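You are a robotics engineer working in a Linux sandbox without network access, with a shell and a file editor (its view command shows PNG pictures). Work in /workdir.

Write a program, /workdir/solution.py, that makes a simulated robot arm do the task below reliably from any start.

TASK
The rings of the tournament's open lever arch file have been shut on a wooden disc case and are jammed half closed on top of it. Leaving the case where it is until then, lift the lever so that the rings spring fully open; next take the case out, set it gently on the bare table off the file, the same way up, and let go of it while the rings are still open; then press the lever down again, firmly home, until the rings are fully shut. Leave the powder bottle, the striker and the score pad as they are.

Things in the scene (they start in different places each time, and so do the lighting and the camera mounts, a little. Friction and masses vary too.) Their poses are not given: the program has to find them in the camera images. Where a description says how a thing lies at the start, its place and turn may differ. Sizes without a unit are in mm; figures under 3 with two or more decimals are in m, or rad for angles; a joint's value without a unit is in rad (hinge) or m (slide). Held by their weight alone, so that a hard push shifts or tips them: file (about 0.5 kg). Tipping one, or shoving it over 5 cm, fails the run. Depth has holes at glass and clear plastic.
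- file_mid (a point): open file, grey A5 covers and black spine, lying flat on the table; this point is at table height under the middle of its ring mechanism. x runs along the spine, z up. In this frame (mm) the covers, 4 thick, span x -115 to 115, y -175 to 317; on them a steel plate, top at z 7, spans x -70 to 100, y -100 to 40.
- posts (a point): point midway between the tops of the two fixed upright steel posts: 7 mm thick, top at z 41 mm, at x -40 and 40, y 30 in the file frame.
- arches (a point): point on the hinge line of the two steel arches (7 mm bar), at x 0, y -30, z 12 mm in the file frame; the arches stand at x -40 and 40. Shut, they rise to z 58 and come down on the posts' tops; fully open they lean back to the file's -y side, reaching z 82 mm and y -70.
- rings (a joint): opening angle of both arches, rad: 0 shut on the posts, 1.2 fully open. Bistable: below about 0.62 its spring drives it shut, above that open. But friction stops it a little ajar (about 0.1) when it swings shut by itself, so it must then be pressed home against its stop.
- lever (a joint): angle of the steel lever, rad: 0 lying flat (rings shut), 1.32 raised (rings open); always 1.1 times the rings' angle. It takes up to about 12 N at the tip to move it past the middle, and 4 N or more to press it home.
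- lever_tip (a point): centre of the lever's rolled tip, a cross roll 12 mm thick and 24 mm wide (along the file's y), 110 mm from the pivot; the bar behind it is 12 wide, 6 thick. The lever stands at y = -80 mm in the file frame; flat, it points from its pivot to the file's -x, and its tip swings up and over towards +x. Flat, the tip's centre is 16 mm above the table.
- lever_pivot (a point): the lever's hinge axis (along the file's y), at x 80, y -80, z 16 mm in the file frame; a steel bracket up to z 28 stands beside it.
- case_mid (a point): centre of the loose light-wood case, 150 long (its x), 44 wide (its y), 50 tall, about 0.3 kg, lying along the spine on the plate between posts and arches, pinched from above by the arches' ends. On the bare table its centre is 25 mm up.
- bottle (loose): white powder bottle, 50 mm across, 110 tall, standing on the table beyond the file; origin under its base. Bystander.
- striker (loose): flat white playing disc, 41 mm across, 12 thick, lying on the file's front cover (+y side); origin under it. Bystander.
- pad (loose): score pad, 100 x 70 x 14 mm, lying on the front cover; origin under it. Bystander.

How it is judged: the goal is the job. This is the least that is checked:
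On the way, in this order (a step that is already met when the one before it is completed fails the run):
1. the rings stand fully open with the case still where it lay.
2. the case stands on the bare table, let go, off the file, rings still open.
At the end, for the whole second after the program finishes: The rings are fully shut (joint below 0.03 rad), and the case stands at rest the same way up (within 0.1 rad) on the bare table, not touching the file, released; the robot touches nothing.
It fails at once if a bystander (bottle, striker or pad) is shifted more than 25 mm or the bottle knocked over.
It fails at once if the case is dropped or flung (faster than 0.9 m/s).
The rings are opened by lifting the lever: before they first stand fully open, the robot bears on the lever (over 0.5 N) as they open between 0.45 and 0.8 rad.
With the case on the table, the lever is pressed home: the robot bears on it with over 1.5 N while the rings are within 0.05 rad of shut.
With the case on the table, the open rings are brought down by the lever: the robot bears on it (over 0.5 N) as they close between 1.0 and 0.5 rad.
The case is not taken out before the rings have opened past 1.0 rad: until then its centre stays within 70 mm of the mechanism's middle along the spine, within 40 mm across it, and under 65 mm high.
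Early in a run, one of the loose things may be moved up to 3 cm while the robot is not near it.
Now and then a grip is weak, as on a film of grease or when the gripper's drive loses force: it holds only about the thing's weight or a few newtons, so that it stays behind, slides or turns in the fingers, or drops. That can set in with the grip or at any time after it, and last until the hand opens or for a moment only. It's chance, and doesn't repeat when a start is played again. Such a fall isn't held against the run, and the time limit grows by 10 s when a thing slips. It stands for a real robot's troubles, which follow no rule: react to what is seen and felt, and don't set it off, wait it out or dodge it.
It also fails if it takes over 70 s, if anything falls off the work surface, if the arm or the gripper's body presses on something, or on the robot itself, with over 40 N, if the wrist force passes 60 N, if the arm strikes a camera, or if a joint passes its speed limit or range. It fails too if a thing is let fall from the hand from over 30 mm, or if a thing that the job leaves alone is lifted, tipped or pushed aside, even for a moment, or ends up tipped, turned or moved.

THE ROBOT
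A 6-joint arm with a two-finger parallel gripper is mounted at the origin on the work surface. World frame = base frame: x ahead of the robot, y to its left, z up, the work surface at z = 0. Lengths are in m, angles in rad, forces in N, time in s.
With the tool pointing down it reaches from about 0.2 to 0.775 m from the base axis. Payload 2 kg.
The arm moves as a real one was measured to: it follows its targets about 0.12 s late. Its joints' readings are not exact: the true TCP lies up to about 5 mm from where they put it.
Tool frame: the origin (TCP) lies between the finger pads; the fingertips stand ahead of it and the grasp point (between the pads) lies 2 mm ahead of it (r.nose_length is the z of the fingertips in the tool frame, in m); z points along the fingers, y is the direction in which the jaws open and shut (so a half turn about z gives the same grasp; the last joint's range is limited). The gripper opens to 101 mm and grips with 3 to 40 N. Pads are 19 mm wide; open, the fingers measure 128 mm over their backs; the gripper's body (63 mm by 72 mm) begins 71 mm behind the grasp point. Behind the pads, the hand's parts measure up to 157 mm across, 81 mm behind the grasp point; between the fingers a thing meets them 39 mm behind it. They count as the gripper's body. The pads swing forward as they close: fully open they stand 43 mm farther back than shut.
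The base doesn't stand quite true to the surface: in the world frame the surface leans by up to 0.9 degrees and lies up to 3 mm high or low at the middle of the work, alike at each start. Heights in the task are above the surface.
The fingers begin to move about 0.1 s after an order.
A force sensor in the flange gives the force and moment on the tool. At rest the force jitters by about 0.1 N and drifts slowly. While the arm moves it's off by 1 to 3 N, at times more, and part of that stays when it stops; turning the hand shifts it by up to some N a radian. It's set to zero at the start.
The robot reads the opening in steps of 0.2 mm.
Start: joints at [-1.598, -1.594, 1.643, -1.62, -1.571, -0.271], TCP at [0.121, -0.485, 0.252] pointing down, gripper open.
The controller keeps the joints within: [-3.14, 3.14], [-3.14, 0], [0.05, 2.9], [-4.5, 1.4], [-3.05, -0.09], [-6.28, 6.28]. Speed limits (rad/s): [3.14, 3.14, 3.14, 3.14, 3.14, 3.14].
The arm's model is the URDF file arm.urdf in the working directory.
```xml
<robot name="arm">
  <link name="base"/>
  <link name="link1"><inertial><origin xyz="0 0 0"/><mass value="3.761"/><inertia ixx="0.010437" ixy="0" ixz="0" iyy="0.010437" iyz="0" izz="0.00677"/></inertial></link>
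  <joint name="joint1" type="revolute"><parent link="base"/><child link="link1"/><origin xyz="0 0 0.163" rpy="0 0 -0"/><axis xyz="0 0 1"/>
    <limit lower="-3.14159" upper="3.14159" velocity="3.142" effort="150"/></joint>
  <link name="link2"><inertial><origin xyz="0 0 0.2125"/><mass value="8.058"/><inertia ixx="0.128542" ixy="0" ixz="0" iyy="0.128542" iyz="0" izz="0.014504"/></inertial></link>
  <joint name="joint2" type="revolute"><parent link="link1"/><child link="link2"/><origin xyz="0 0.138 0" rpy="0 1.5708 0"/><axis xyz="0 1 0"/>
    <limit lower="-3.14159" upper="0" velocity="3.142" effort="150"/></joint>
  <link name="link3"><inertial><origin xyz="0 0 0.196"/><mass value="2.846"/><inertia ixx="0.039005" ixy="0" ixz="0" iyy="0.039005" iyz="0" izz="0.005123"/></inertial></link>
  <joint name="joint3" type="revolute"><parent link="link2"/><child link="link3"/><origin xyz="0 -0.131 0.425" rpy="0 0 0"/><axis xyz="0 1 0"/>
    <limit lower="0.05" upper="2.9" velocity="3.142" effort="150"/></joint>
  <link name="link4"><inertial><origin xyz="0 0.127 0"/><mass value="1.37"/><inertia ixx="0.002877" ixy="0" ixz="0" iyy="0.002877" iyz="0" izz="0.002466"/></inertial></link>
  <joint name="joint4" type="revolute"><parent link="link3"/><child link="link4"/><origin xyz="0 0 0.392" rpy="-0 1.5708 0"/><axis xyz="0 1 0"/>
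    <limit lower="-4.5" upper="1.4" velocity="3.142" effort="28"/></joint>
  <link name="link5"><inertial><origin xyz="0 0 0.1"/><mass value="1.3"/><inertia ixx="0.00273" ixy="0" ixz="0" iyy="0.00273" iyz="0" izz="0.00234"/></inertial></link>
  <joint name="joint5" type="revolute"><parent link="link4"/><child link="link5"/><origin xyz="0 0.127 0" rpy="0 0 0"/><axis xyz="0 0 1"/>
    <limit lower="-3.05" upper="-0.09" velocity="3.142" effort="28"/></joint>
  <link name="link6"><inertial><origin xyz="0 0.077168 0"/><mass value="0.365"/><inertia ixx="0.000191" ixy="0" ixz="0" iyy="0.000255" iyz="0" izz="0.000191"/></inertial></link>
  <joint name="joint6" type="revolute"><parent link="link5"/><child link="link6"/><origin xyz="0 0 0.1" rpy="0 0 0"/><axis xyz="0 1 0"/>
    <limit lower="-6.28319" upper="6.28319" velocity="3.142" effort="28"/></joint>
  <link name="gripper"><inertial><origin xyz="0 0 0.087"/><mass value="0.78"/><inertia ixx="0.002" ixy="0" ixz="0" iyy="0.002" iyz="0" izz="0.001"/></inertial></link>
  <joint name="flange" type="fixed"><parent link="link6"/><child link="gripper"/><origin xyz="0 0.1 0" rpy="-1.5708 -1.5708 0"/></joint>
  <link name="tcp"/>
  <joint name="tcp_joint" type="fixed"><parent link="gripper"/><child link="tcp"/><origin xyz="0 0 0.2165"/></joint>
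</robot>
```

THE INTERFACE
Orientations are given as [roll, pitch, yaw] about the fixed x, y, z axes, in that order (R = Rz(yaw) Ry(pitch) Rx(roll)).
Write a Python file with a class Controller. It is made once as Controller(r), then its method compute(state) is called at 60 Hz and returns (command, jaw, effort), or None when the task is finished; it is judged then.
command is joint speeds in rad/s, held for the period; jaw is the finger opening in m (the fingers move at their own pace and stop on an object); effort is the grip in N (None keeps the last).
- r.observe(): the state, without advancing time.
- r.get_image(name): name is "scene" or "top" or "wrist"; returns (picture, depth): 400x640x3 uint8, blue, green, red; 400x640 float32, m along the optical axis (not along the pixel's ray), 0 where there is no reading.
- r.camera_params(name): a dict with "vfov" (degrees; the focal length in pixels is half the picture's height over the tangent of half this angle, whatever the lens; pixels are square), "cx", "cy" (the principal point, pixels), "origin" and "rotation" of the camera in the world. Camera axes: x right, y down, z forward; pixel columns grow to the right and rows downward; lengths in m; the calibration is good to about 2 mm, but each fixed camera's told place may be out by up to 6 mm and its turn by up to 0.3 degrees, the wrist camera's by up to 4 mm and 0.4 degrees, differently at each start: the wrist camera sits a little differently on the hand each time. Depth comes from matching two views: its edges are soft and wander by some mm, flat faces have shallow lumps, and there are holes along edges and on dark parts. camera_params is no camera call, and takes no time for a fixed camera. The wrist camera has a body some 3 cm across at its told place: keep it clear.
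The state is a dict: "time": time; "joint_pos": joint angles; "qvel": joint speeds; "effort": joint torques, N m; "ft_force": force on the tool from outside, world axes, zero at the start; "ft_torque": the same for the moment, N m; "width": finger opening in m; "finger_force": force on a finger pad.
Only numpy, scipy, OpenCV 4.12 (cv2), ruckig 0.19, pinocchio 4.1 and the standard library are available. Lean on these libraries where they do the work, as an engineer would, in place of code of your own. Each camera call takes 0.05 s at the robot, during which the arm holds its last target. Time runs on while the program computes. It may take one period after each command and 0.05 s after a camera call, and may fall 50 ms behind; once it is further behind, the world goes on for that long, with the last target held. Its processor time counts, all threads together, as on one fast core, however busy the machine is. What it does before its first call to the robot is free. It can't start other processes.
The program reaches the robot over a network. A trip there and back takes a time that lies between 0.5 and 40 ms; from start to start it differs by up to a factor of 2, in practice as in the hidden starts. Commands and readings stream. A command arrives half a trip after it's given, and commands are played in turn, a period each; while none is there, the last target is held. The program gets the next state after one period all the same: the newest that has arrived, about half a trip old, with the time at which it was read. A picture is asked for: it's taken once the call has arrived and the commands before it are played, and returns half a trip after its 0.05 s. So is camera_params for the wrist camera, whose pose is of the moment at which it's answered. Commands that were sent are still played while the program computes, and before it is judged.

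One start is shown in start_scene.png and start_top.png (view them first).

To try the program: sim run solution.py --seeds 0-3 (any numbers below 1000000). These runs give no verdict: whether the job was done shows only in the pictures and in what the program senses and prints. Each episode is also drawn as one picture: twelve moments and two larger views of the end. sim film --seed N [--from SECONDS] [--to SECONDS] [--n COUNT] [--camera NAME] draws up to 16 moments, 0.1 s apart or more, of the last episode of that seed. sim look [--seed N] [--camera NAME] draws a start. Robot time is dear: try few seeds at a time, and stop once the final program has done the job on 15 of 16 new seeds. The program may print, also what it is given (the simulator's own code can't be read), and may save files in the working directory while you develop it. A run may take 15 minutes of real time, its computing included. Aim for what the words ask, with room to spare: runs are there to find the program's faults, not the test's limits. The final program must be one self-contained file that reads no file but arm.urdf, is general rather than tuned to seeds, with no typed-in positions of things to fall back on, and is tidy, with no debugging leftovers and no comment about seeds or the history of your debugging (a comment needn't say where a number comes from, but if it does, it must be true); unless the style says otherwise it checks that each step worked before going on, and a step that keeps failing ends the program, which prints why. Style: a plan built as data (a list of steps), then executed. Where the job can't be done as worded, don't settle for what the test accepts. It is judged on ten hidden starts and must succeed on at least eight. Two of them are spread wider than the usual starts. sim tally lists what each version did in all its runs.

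View /workdir/start_scene.png

View /workdir/start_top.png

```bash
cd /workdir; ls -la; sim --help; sim run --help; nproc
```

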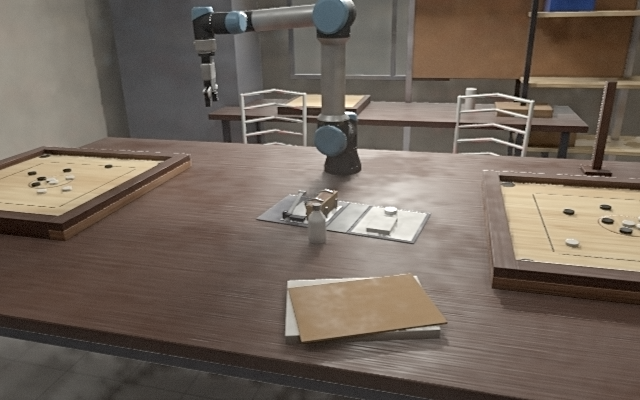

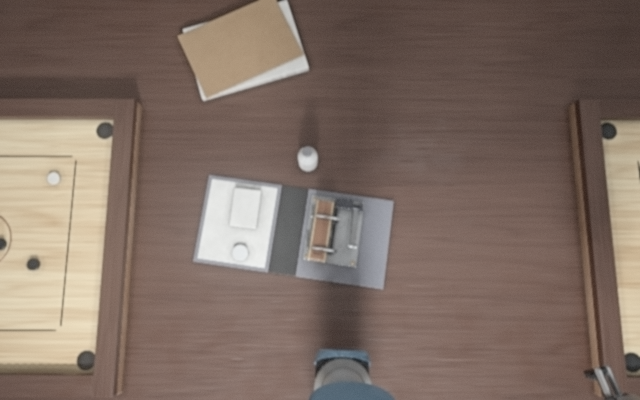

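```text
total 636
drwxr-xr-x  3 agent agent   4096 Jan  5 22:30 .
drwxr-xr-x 23 root  root    4096 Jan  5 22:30 ..
-rw-r--r--  1 agent agent   2854 Jan  1  1970 arm.urdf
drwxr-xr-x  2 agent agent   4096 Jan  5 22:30 pics
-rw-r--r--  1 agent agent 333322 Jan  1  1970 start_scene.png
-rw-r--r--  1 agent agent 296744 Jan  1  1970 start_top.png
usage: sim [-h] {run,look,film,tally} ...

positional arguments:
  {run,look,film,tally}

options:
  -h, --help            show this help message and exit
usage: sim run [-h] [--seeds SEEDS] [--film] program

positional arguments:
  program

options:
  -h, --help     show this help message and exit
  --seeds SEEDS
  --film
4
```

```bash
cd /workdir; sim look --help; sim film --help; for s in 0 1 2 3 4 5 6 7; do sim look --seed $s --camera top; done; sim look --seed 0 --camera wrist; sim look --seed 0; ls pics; sim tally
```

```text
usage: sim look [-h] [--seed SEED] [--camera CAMERA]

options:
  -h, --help       show this help message and exit
  --seed SEED
  --camera CAMERA
usage: sim film [-h] [--seed SEED] [--from START] [--to STOP] [--n N]
                [--camera CAMERA]

options:
  -h, --help       show this help message and exit
  --seed SEED
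  --from START
  --to STOP
  --n N
  --camera CAMERA
picture: /workdir/pics/look_1.png
picture: /workdir/pics/look_2.png
picture: /workdir/pics/look_3.png
picture: /workdir/pics/look_4.png
picture: /workdir/pics/look_5.png
picture: /workdir/pics/look_6.png
picture: /workdir/pics/look_7.png
picture: /workdir/pics/look_8.png
picture: /workdir/pics/look_9.png
picture: /workdir/pics/look_10.png
look_1.png
look_10.png
look_2.png
look_3.png
look_4.png
look_5.png
look_6.png
look_7.png
look_8.png
look_9.png
no runs yet
```

```bash
cd /workdir; python3 -c "
import cv2,numpy as np
im=[cv2.imread(f'pics/look_{i}.png') for i in range(1,10)]
print([i.shape for i in im])
cv2.imwrite('m.png',np.vstack([np.hstack(im[i:i+3]) for i in (0,3,6)]))"
```

View /workdir/m.png

```text
[(400, 640, 3), (400, 640, 3), (400, 640, 3), (400, 640, 3), (400, 640, 3), (400, 640, 3), (400, 640, 3), (400, 640, 3), (400, 640, 3)]
```

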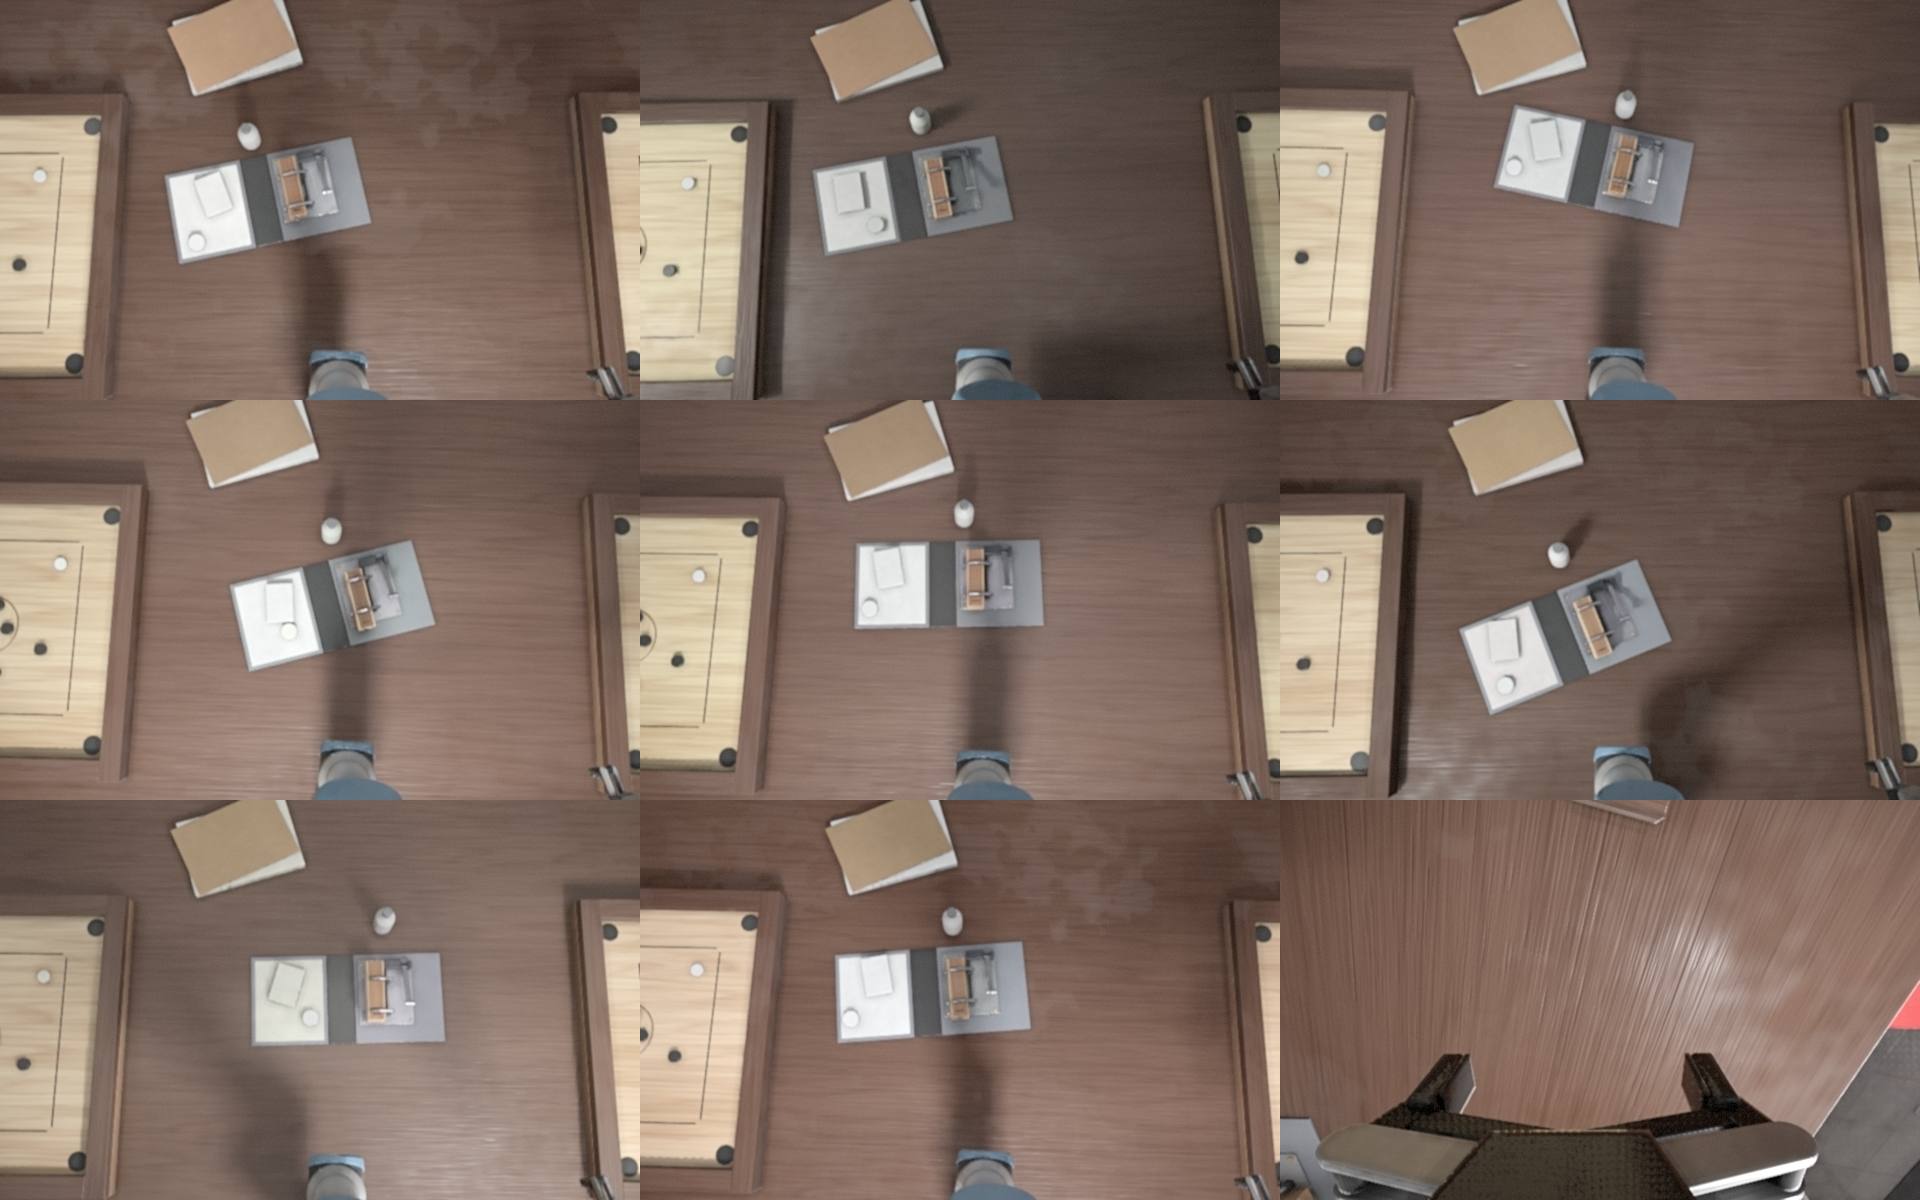

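```bash
cd /workdir; mkdir -p data; cat > probe.py <<'E'
import numpy as np, pickle, time
class Controller:
    def __init__(s,r):
        s.r=r
    def compute(s,st):
        r=s.r
        d={n:(r.get_image(n),r.camera_params(n)) for n in ('top','scene','wrist')}
        d['st']=st
        print(st, r.nose_length)
        for n in ('top','scene','wrist'): print(n,d[n][1])
        pickle.dump(d,open('data/p_%d.pkl'%(int(d['top'][1]['origin'][0]*1e6)),'wb'))
        return None
E
sim run probe.py --seeds 0-2; ls data
```

```text
seed 0: ran (1.46 s)
  peaks (forces smoothed over 0.04 s; joint_speed as a share of its limit): {'wrist_N': 0.04, 'joint_speed': 0.0}
  printed:
    {'time': 0.0, 'joint_pos': array([-1.598304, -1.5939  ,  1.6434  , -1.6203  , -1.5708  , -0.271308]), 'qvel': array([ 0.00177331, -0.00055457, -0.0029445 , -0.00150252, -0.00241428,
           -0.00027673]), 'effort': array([-1.04328144e-01, -2.17541635e+01, -2.24860119e+01, -2.38570491e+00,
           -1.55740536e-02,  1.98167997e-03]), 'ft_force': array([0., 0., 0.]), 'ft_torque': array([-4.06850435e-05, -5.72451560e-04,  3.46281902e-04]), 'finger_force': 0.0, 'width': 0.100812} 0.017
    top {'vfov': 46.058599932902595, 'cx': 317.4461230644582, 'cy': 199.88093552524933, 'origin': array([0.35353006, 0.04567933, 1.19288349]), 'rotation': array([-2.97197797, -0.00609754, -1.5781394 ])}
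    scene {'vfov': 43.36970754587998, 'cx': 318.04244236603, 'cy': 199.34284847396995, 'origin': array([1.85879036, 0.4228886 , 0.65359704]), 'rotation': array([-1.97647257e+00, -1.52303370e-03,  1.84225369e+00])}
    wrist {'vfov': 64.23044116664352, 'cx': 316.46086086299914, 'cy': 200.21561181021687, 'origin': array([ 0.13134757, -0.57373996,  0.40786529]), 'rotation': array([ 2.74004342e+00,  2.26595974e-04, -2.89830682e+00])}
seed 1: ran (1.46 s)
  peaks (forces smoothed over 0.04 s; joint_speed as a share of its limit): {'wrist_N': 0.04, 'joint_speed': 0.0}
  printed:
    {'time': 0.0, 'joint_pos': array([-1.598304, -1.5939  ,  1.6434  , -1.6203  , -1.5708  , -0.271296]), 'qvel': array([-0.00015833,  0.0008071 , -0.00253251, -0.00045623,  0.00296088,
            0.00216056]), 'effort': array([-1.03259771e-01, -2.17606239e+01, -2.24835735e+01, -2.38497326e+00,
           -1.01298615e-02,  4.59890215e-03]), 'ft_force': array([0., 0., 0.]), 'ft_torque': array([0.00663504, 0.0044231 , 0.00250016]), 'finger_force': 0.0, 'width': 0.100812} 0.017
    top {'vfov': 46.058599932902595, 'cx': 317.4461230644582, 'cy': 199.88093552524933, 'origin': array([0.33585611, 0.05634327, 1.21375571]), 'rotation': array([-2.96333325e+00, -2.81549597e-05, -1.59068603e+00])}
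    scene {'vfov': 43.36970754587998, 'cx': 318.04244236603, 'cy': 199.34284847396995, 'origin': array([1.86189067, 0.40130779, 0.61533979]), 'rotation': array([-1.96060547, -0.00239199,  1.82232991])}
    wrist {'vfov': 64.23044116664352, 'cx': 316.46086086299914, 'cy': 200.21561181021687, 'origin': array([ 0.13135006, -0.57373924,  0.40786292]), 'rotation': array([ 2.74004342e+00,  2.26595974e-04, -2.89830682e+00])}
seed 2: ran (1.46 s)
  peaks (forces smoothed over 0.04 s; joint_speed as a share of its limit): {'wrist_N': 0.04, 'joint_speed': 0.0}
  printed:
    {'time': 0.0, 'joint_pos': array([-1.598292, -1.5939  ,  1.6434  , -1.6203  , -1.5708  , -0.271296]), 'qvel': array([-0.00050667, -0.0009369 ,  0.00162911,  0.00066786,  0.00160739,
           -0.00233066]), 'effort': array([-1.04310445e-01, -2.17649667e+01, -2.24862045e+01, -2.38580313e+00,
           -1.51270124e-02, -3.53787516e-03]), 'ft_force': array([0., 0., 0.]), 'ft_torque': array([-0.00010186,  0.00096393,  0.00072689]), 'finger_force': 0.0, 'width': 0.100812} 0.017
    top {'vfov': 46.058599932902595, 'cx': 317.4461230644582, 'cy': 199.88093552524933, 'origin': array([0.34724291, 0.07332177, 1.21908252]), 'rotation': array([-2.96838926, -0.03181829, -1.55659616])}
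    scene {'vfov': 43.36970754587998, 'cx': 318.04244236603, 'cy': 199.34284847396995, 'origin': array([1.87821214, 0.42898376, 0.63949469]), 'rotation': array([-1.97140708,  0.02853172,  1.84393716])}
    wrist {'vfov': 64.23044116664352, 'cx': 316.46086086299914, 'cy': 200.21561181021687, 'origin': array([ 0.13135292, -0.57373978,  0.40786017]), 'rotation': array([ 2.74004342e+00,  2.26595974e-04, -2.89830682e+00])}
3 run
p_335856.pkl
p_347242.pkl
p_353530.pkl
```

```bash
cd /workdir; cat > an.py <<'E'
import pickle,glob,numpy as np,cv2,pinocchio as pin
from scipy.spatial.transform import Rotation as Ro
m=pin.buildModelFromUrdf('arm.urdf');D=m.createData();fid=m.getFrameId('tcp')
def fk(q):
    pin.framesForwardKinematics(m,D,q);return D.oMf[fid].homogeneous.copy()
def cloud(d,c):
    f=200/np.tan(np.radians(c['vfov'])/2);v,u=np.mgrid[:400,:640]
    P=np.dstack([(u-c['cx'])/f*d,(v-c['cy'])/f*d,d]);return P@Ro.from_euler('xyz',c['rotation']).as_matrix().T+c['origin']
def col(z,a,b,ok):
    i=cv2.applyColorMap(np.clip((z-a)/(b-a)*255,0,255).astype('u1'),cv2.COLORMAP_TURBO);i[~ok]=0;return i
if __name__=='__main__':
  rows=[]
  for f in sorted(glob.glob('data/p_*')):
    d=pickle.load(open(f,'rb'));(im,dp),c=d['top'];P=cloud(dp,c)
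    (wi,wd),wc=d['wrist'];T=fk(d['st']['joint_pos'])
    print(T.round(3),T[:3,:3].T@(wc['origin']-T[:3,3]),(T[:3,:3].T@Ro.from_euler('xyz',wc['rotation']).as_matrix()).round(4))
    rows.append(np.hstack([col(P[...,2],-.015,.06,dp>0),wi,col(wd,.05,.5,wd>0)]))
  cv2.imwrite('m.png',np.vstack(rows))
E
python3 an.py
```

View /workdir/m.png

```text
[[ 0.241 -0.97  -0.     0.121]
 [-0.97  -0.241  0.    -0.485]
 [-0.     0.    -1.     0.252]
 [ 0.     0.     0.     1.   ]] [ 0.08848619  0.01103507 -0.15587452] [[-5.000e-04 -9.205e-01 -3.908e-01]
 [ 1.000e+00 -4.000e-04 -4.000e-04]
 [ 2.000e-04 -3.908e-01  9.205e-01]]
[[ 0.241 -0.97  -0.     0.121]
 [-0.97  -0.241  0.    -0.485]
 [-0.     0.    -1.     0.252]
 [ 0.     0.     0.     1.   ]] [ 0.08848727  0.01103949 -0.15587177] [[-5.000e-04 -9.205e-01 -3.908e-01]
 [ 1.000e+00 -4.000e-04 -4.000e-04]
 [ 2.000e-04 -3.908e-01  9.205e-01]]
[[ 0.241 -0.97  -0.     0.121]
 [-0.97  -0.241  0.    -0.485]
 [-0.     0.    -1.     0.252]
 [ 0.     0.     0.     1.   ]] [ 0.08848615  0.01103872 -0.15587689] [[-5.000e-04 -9.205e-01 -3.908e-01]
 [ 1.000e+00 -4.000e-04 -4.000e-04]
 [ 2.000e-04 -3.908e-01  9.205e-01]]
```

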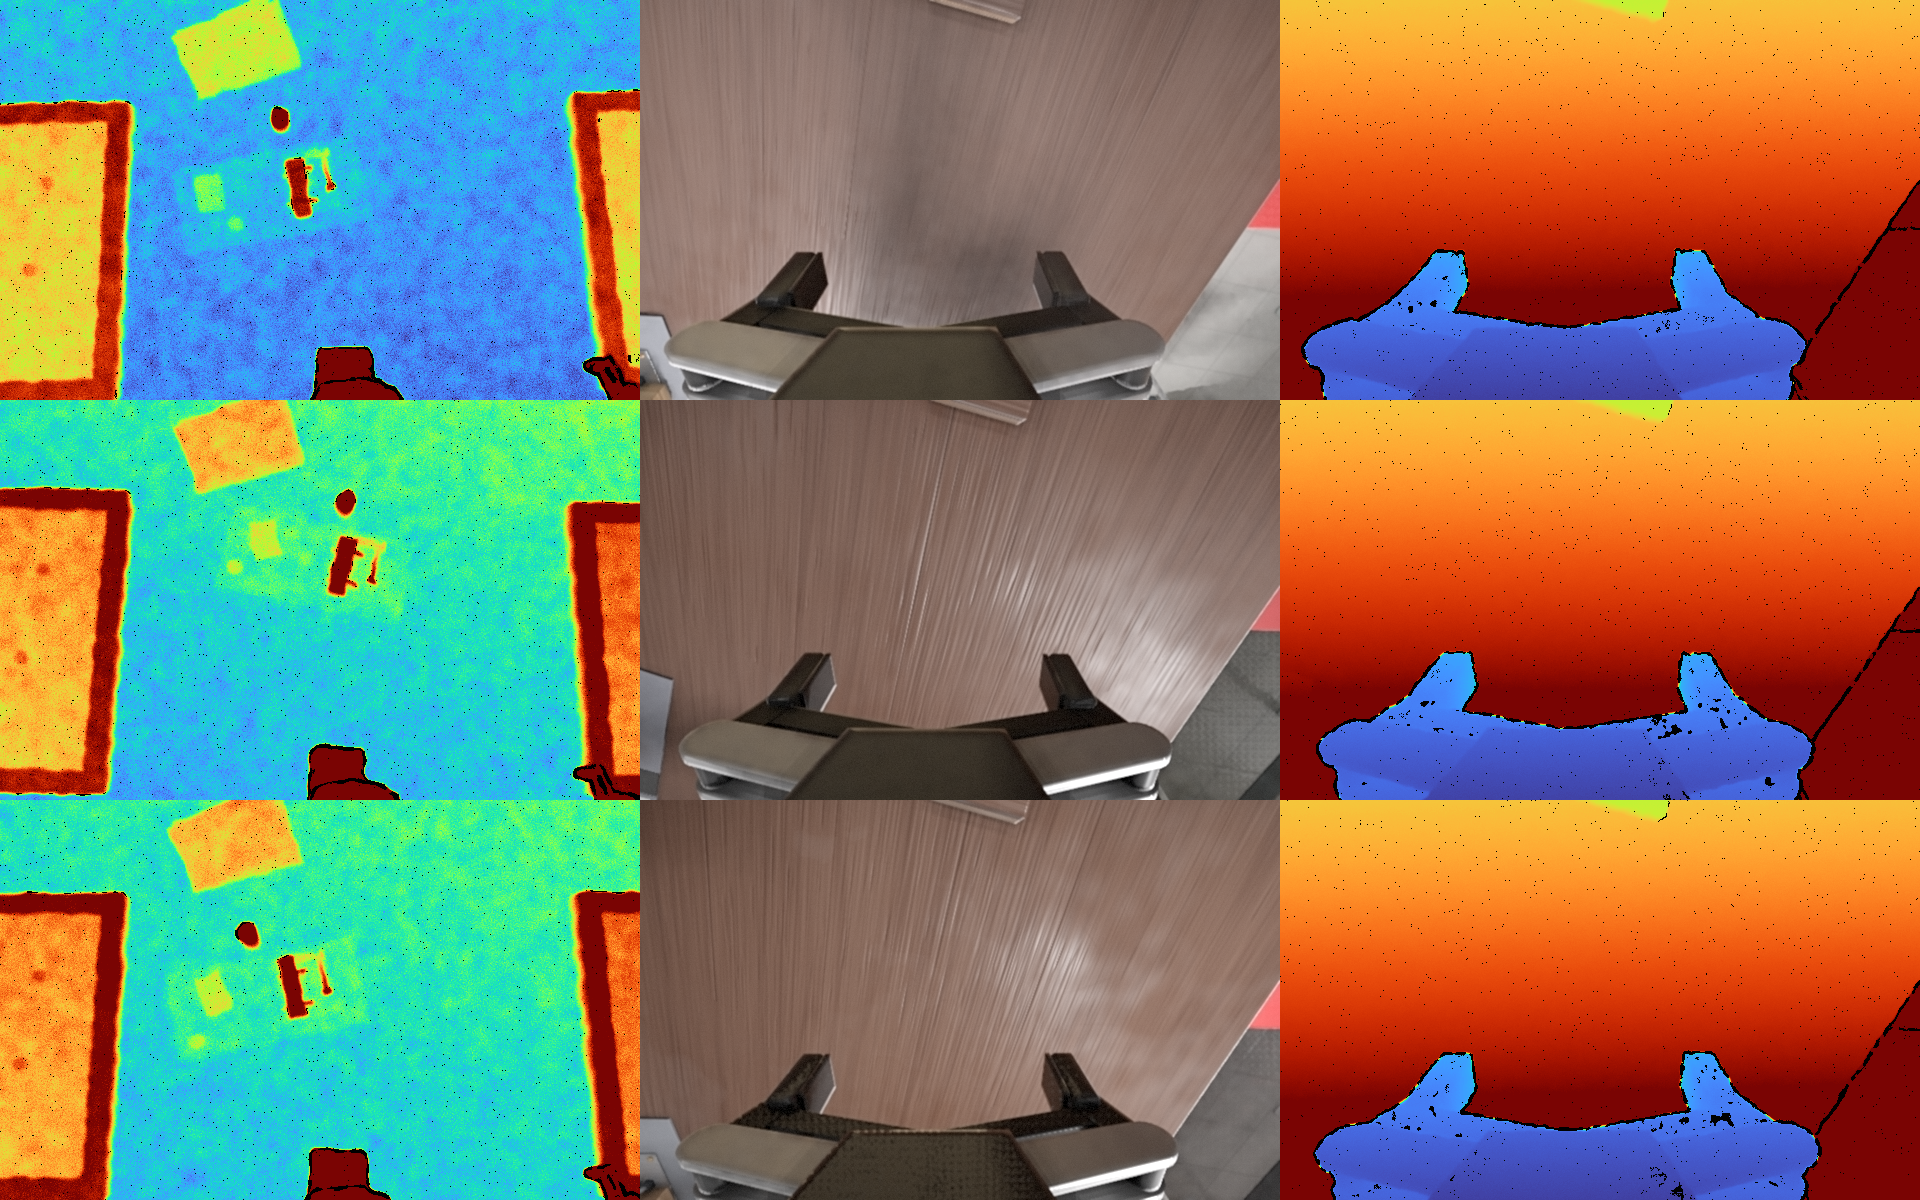

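```bash
cd /workdir; cat > probe2.py <<'E'
import numpy as np, pickle, cv2, pinocchio as pin
from scipy.spatial.transform import Rotation as Ro
DT=1/60
m=pin.buildModelFromUrdf('arm.urdf');D=m.createData();fid=m.getFrameId('tcp')
def fk(q):
    pin.framesForwardKinematics(m,D,q);return D.oMf[fid].copy()
def ik(p,R,q):
    q=q.copy()
    for _ in range(60):
        T=fk(q);e=np.r_[p-T.translation,pin.log3(R@T.rotation.T)]
        if np.abs(e).max()<1e-6:break
        dq=np.linalg.solve(pin.computeFrameJacobian(m,D,q,fid,pin.LOCAL_WORLD_ALIGNED),e)
        q+=dq/max(1,np.abs(dq).max()/.2)
    return q
def down(y): return Ro.from_euler('xyz',[np.pi,0,y]).as_matrix()
def cloud(d,c):
    f=200/np.tan(np.radians(c['vfov'])/2);v,u=np.mgrid[:400,:640]
    P=np.dstack([(u-c['cx'])/f*d,(v-c['cy'])/f*d,d]);return P@Ro.from_euler('xyz',c['rotation']).as_matrix().T+c['origin']
class Controller:
    def __init__(s,r):
        s.r=r;s.g=s.run();s.jaw=.101
    def compute(s,st):
        s.st=st
        v=next(s.g,None)
        return None if v is None else (v,s.jaw,20)
    def wait(s,t):
        for _ in range(int(t*60)): yield np.zeros(6)
    def mj(s,q,T):
        q0=s.q.copy();n=int(T*60)
        for i in range(1,n+1):
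            u=i/n;qq=q0+(q-q0)*(10*u**3-15*u**4+6*u**5);v=(qq-s.q)/DT;s.q=qq;yield v
        for k in range(6):
            yield from s.wait(.1);print(((fk(s.st['joint_pos']).translation-fk(s.q).translation)*1e3).round(2),s.st['ft_force'].round(2))
    def snap(s,n):
        s.out.append((n,s.r.get_image(n),s.r.camera_params(n),s.st));return s.out[-1]
    def run(s):
        s.out=[];s.q=s.st['joint_pos'].copy()
        _,(im,d),c,_=s.snap('top');P=cloud(d,c);s.snap('wrist')
        z=P[...,2]-np.median(P[100:300,200:500,2])
        n,lab=cv2.connectedComponents(((z>.04)&(z<.08)&(d>0)).astype('u1'))
        for i in range(1,n):
            p=P[lab==i][:,:2]
            if len(p)<300:continue
            cc,(a,b),an=cv2.minAreaRect(p.astype('f4'))
            if a<b:a,b,an=b,a,an+90
            if abs(a-.15)<.02:
                ce=p.mean(0);yaw=(np.radians(an)+np.pi/2)%np.pi-np.pi/2;print(ce,a,b,yaw)
        Rz=Ro.from_euler('z',yaw).as_matrix()
        o=np.r_[ce,0]
        yield from s.mj(ik(o+Rz@[.07,-.04,.19],down(yaw),s.q+[1.4,0,0,0,0,0]),2.5)
        print(s.q)
        for j in (.101,.07,.044,.024,0):
            s.jaw=j;t=[]
            for k in range(8):
                yield from s.wait(.1);t.append(round(s.st['width'],4))
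            print(t,s.st['finger_force']);s.snap('wrist')
        yield from s.mj(ik(o+Rz@[.0,-.04,.16],down(yaw),s.q),1);s.snap('wrist')
        yield from s.mj(ik(o+Rz@[-.03,-.04,.16],down(yaw),s.q),1);s.snap('wrist');s.snap('top');s.snap('scene')
        pickle.dump(s.out,open('data/q_%d.pkl'%(int(c['origin'][0]*1e6)),'wb'))
E
sim run probe2.py --seeds 0-1; cat > an2.py <<'E'
from an import *
d=pickle.load(open('data/q_353530.pkl','rb'))
rows=[]
for k in (2,7,8):
    n,(im,dp),c,st=d[k];P=cloud(dp,c);rows.append(np.hstack([im,col(P[...,2],-.01,.09,dp>0)]))
cv2.imwrite('m.png',cv2.resize(np.vstack(rows),None,fx=1.5,fy=1.5))
E
python3 an2.py
```

View /workdir/m.png

```text
seed 0: ran (12.19 s)
  peaks (forces smoothed over 0.04 s; joint_speed as a share of its limit): {'wrist_N': 0.99, 'joint_speed': 0.36}
  printed:
    [0.57993162 0.09938439] 0.15287065505981445 0.059357959777116776 0.19808007957045248
    [-0.04 -0.24  0.02] [-8.13 -5.24 -0.2 ]
    [-0.01 -0.03 -0.01] [-8.02 -5.22 -0.1 ]
    [-0.01  0.   -0.  ] [-8.05 -5.76 -0.13]
    [-0.    0.01 -0.01] [-7.9  -5.37  0.06]
    [ 0.    0.01 -0.  ] [-7.89 -5.   -0.09]
    [0. 0. 0.] [-8.1  -5.36 -0.57]
    [-0.09209985 -1.18943603  1.31981933 -1.70118592 -1.57079281 -0.29017626]
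    [0.1008, 0.1008, 0.1008, 0.1008, 0.1008, 0.1008, 0.1008, 0.1008] 0.0
    [0.1008, 0.0947, 0.0848, 0.0718, 0.0699, 0.0699, 0.0699, 0.0699] 0.0
    [0.0699, 0.0586, 0.0459, 0.0441, 0.0441, 0.0441, 0.0441, 0.0441] 0.0
    [0.0441, 0.0325, 0.024, 0.024, 0.024, 0.024, 0.024, 0.024] 0.0
    [0.024, 0.0126, 0.0006, -0.0, -0.0, -0.0, -0.0, -0.0] 0.0
    [0.32 0.06 0.21] [-7.9  -5.18 -0.27]
    [0.06 0.01 0.06] [-7.97 -5.15 -0.3 ]
    [0.01 0.   0.01] [-7.28 -5.12 -0.23]
    [ 0.   -0.    0.01] [-7.82 -5.33 -0.39]
    [-0.  0.  0.] [-7.66 -5.43 -0.2 ]
    [ 0.  0. -0.] [-7.7  -5.    0.02]
    [0.13 0.02 0.03] [-7.78 -4.97 -0.07]
    [0.03 0.01 0.02] [-7.52 -4.92 -0.31]
    [0.01 0.01 0.  ] [-7.52 -5.32 -0.23]
    [ 0.  0. -0.] [-7.46 -4.89 -0.21]
    [ 0.    0.01 -0.  ] [-7.61 -5.09  0.26]
    [ 0.    0.01 -0.  ] [-7.74 -5.06 -0.59]
seed 1: ran (12.19 s)
  peaks (forces smoothed over 0.04 s; joint_speed as a share of its limit): {'wrist_N': 0.98, 'joint_speed': 0.36}
  printed:
    [0.57904297 0.09917207] 0.14954468607902527 0.06307974457740784 0.15335441959144358
    [-0.03 -0.25  0.01] [1.18 5.94 0.22]
    [-0.01 -0.03  0.  ] [1.17 6.25 0.  ]
    [-0.   -0.   -0.01] [ 1.03  5.99 -0.16]
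    [ 0.  0. -0.] [ 1.02  6.27 -0.14]
    [ 0.  0. -0.] [ 1.03  6.29 -0.38]
    [ 0.  0. -0.] [ 1.42  6.23 -0.69]
    [-0.09797151 -1.19554035  1.32838945 -1.70365186 -1.57079277 -0.25132225]
    [0.1008, 0.1008, 0.1008, 0.1008, 0.1008, 0.1008, 0.1008, 0.1008] 0.0
    [0.1008, 0.0947, 0.0848, 0.0718, 0.0699, 0.0699, 0.0699, 0.0699] 0.0
    [0.0699, 0.0586, 0.0459, 0.0441, 0.0441, 0.0441, 0.0441, 0.0441] 0.0
    [0.0441, 0.0325, 0.024, 0.024, 0.024, 0.024, 0.024, 0.024] 0.0
    [0.024, 0.0126, 0.0006, -0.0, -0.0, -0.0, -0.0, -0.0] 0.0
    [0.32 0.04 0.21] [ 1.22  6.06 -0.05]
    [0.06 0.01 0.05] [1.28 6.33 0.24]
    [0.01 0.01 0.01] [ 1.16  6.28 -0.2 ]
    [0.   0.01 0.  ] [1.3  6.29 0.32]
    [ 0.    0.01 -0.  ] [ 1.03  6.44 -0.  ]
    [ 0.    0.01 -0.  ] [1.08 6.18 0.25]
    [0.13 0.02 0.04] [1.66 6.08 0.29]
    [0.03 0.   0.02] [ 1.76  6.31 -0.21]
    [ 0. -0.  0.] [1.91 6.22 0.42]
    [-0.  0. -0.] [ 2.05  6.02 -0.27]
    [-0.  0. -0.] [ 1.78  6.35 -0.05]
    [-0.  0. -0.] [1.83 6.16 0.16]
seed 0 drawn, picture: /workdir/pics/film_5_0.png
seed 1 drawn, picture: /workdir/pics/film_5_1.png
2 run
```

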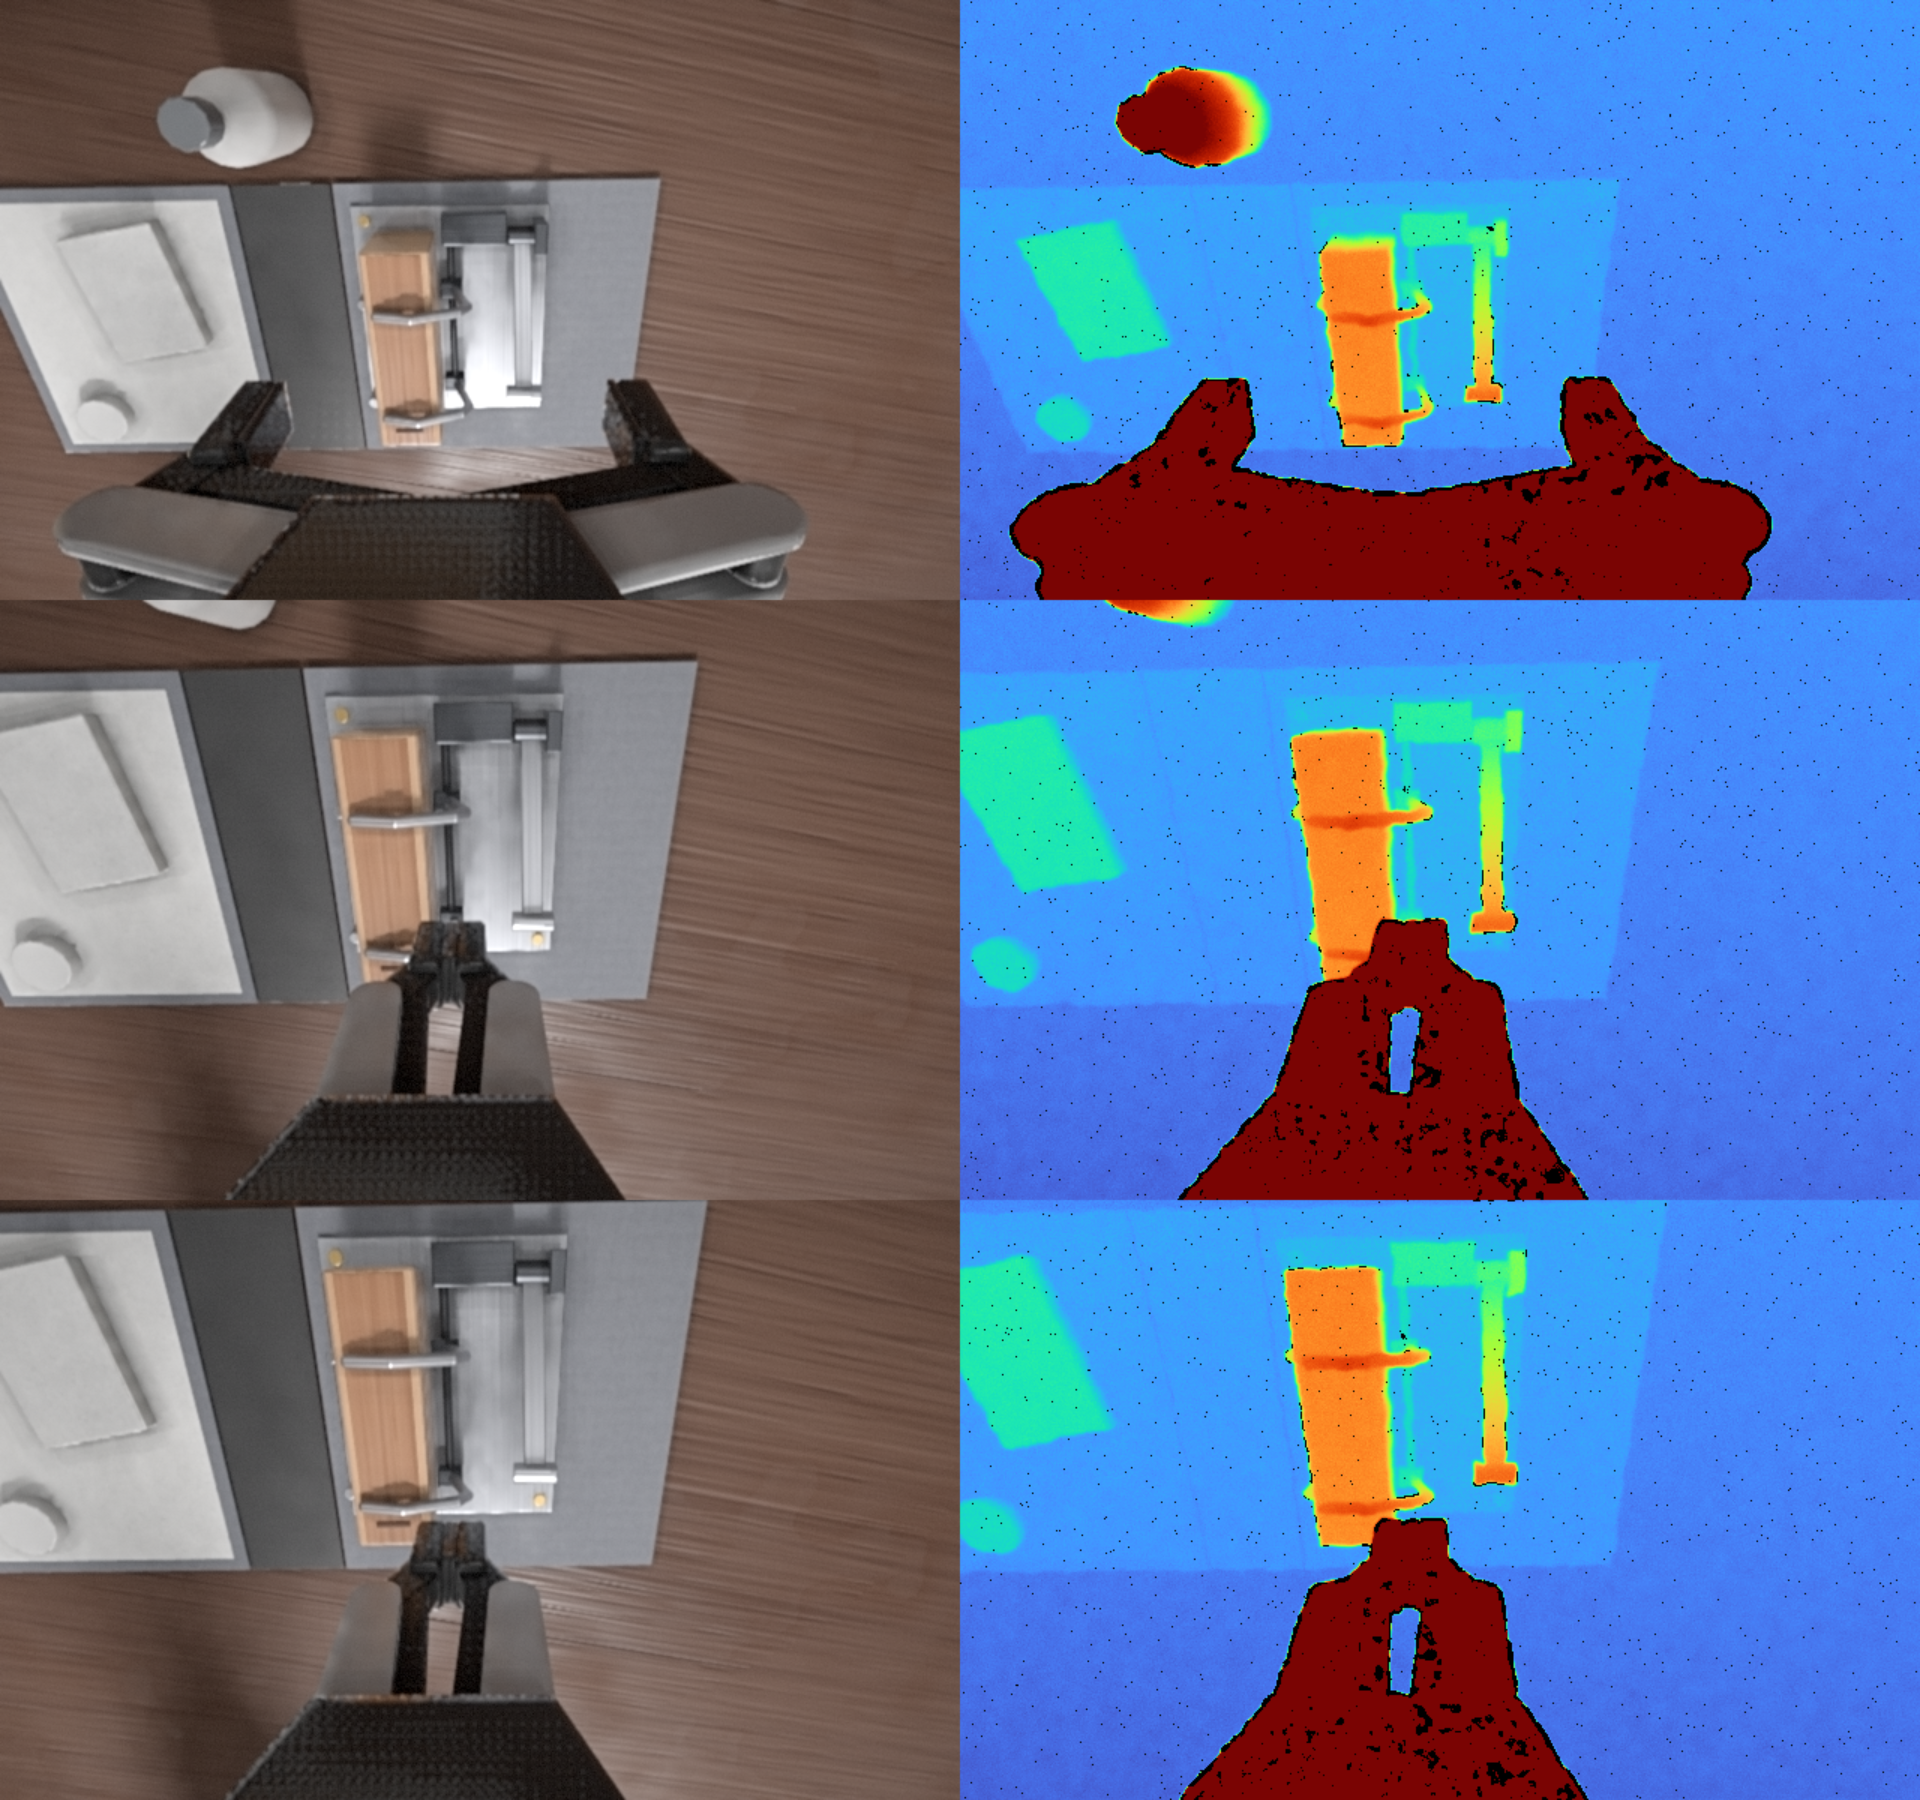

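```bash
cd /workdir; cat > an3.py <<'E'
from an import *
def plot(a,b,c,ra,rb,rc,s=4):
    W=int((ra[1]-ra[0])*s);H=int((rb[1]-rb[0])*s);I=np.zeros((H,W,3),'u1')
    for g in range(-400,400,10):
        k=(110,)*3 if g%50==0 else (50,)*3
        cv2.line(I,(int((g-ra[0])*s),0),(int((g-ra[0])*s),H),k);cv2.line(I,(0,int((rb[1]-g)*s)),(W,int((rb[1]-g)*s)),k)
    u=((a-ra[0])*s).astype(int);v=((rb[1]-b)*s).astype(int);ok=(u>=0)&(u<W-1)&(v>=0)&(v<H-1)
    C=col(c[ok][:,None],rc[0],rc[1],np.ones((ok.sum(),1),bool))[:,0]
    for i in (0,1):
        for j in (0,1): I[v[ok]+i,u[ok]+j]=C
    return I
if __name__=='__main__':
  rows=[]
  for f in sorted(glob.glob('data/q_*')):
    d=pickle.load(open(f,'rb'));r=[];r2=[]
    for k in range(2,7):
        n,(im,dp),c,st=d[k];P=cloud(dp,c)[dp>0];T=fk(st['joint_pos']);p=(P-T[:3,3])@T[:3,:3]*1e3;p=p[p[:,2]<40]
        zt=np.percentile(p[:,2],99.9);t=p[(p[:,2]>zt-14)&(p[:,2]<zt-3)&(p[:,0]>3)]
        print(st['width'],zt.round(1),np.median(t[:,0]).round(1),np.percentile(t[:,1],[1,50,99]).round(1))
        if k in(3,4,6):r.append(np.hstack([plot(p[:,1],p[:,2],p[:,0],(-75,75),(-90,30),(-10,30),3),plot(p[:,0],p[:,2],p[:,1],(-20,40),(-90,30),(-50,50),3)]))
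    rows.append(np.hstack(r))
    n,(im,dp),c,st=d[8];P=cloud(dp,c)[dp>0];T=fk(st['joint_pos']);p=(P-T[:3,3])@T[:3,:3]*1e3*[1,-1,-1]+[-30,-40,160];p=p[(p[:,2]<100)&(abs(p[:,0])<120)&(abs(p[:,1]+30)<80)]
    a=np.hstack([plot(p[:,0],p[:,1],p[:,2],(-110,130),(-110,50),(0,80),3),plot(p[:,0],p[:,2],p[:,1],(-100,130),(-20,140),(-110,50),3),plot(p[:,1],p[:,2],p[:,0],(-110,50),(-20,140),(-110,110),3)])
    rows.append(a)
  cv2.imwrite('m.png',np.vstack(rows))
E
python3 an3.py
```

View /workdir/m.png

```text
numpy/_core/fromnumeric.py:3860: RuntimeWarning: Mean of empty slice.
  return _methods._mean(a, axis=axis, dtype=dtype,
numpy/_core/_methods.py:144: RuntimeWarning: invalid value encountered in scalar divide
  ret = ret.dtype.type(ret / rcount)
Traceback (most recent call last):
  File "/workdir/an3.py", line 19, in <module>
    print(st['width'],zt.round(1),np.median(t[:,0]).round(1),np.percentile(t[:,1],[1,50,99]).round(1))
                                                             ~~~~~~~~~~~~~^^^^^^^^^^^^^^^^^^
IndexError: index -1 is out of bounds for axis 0 with size 0
```

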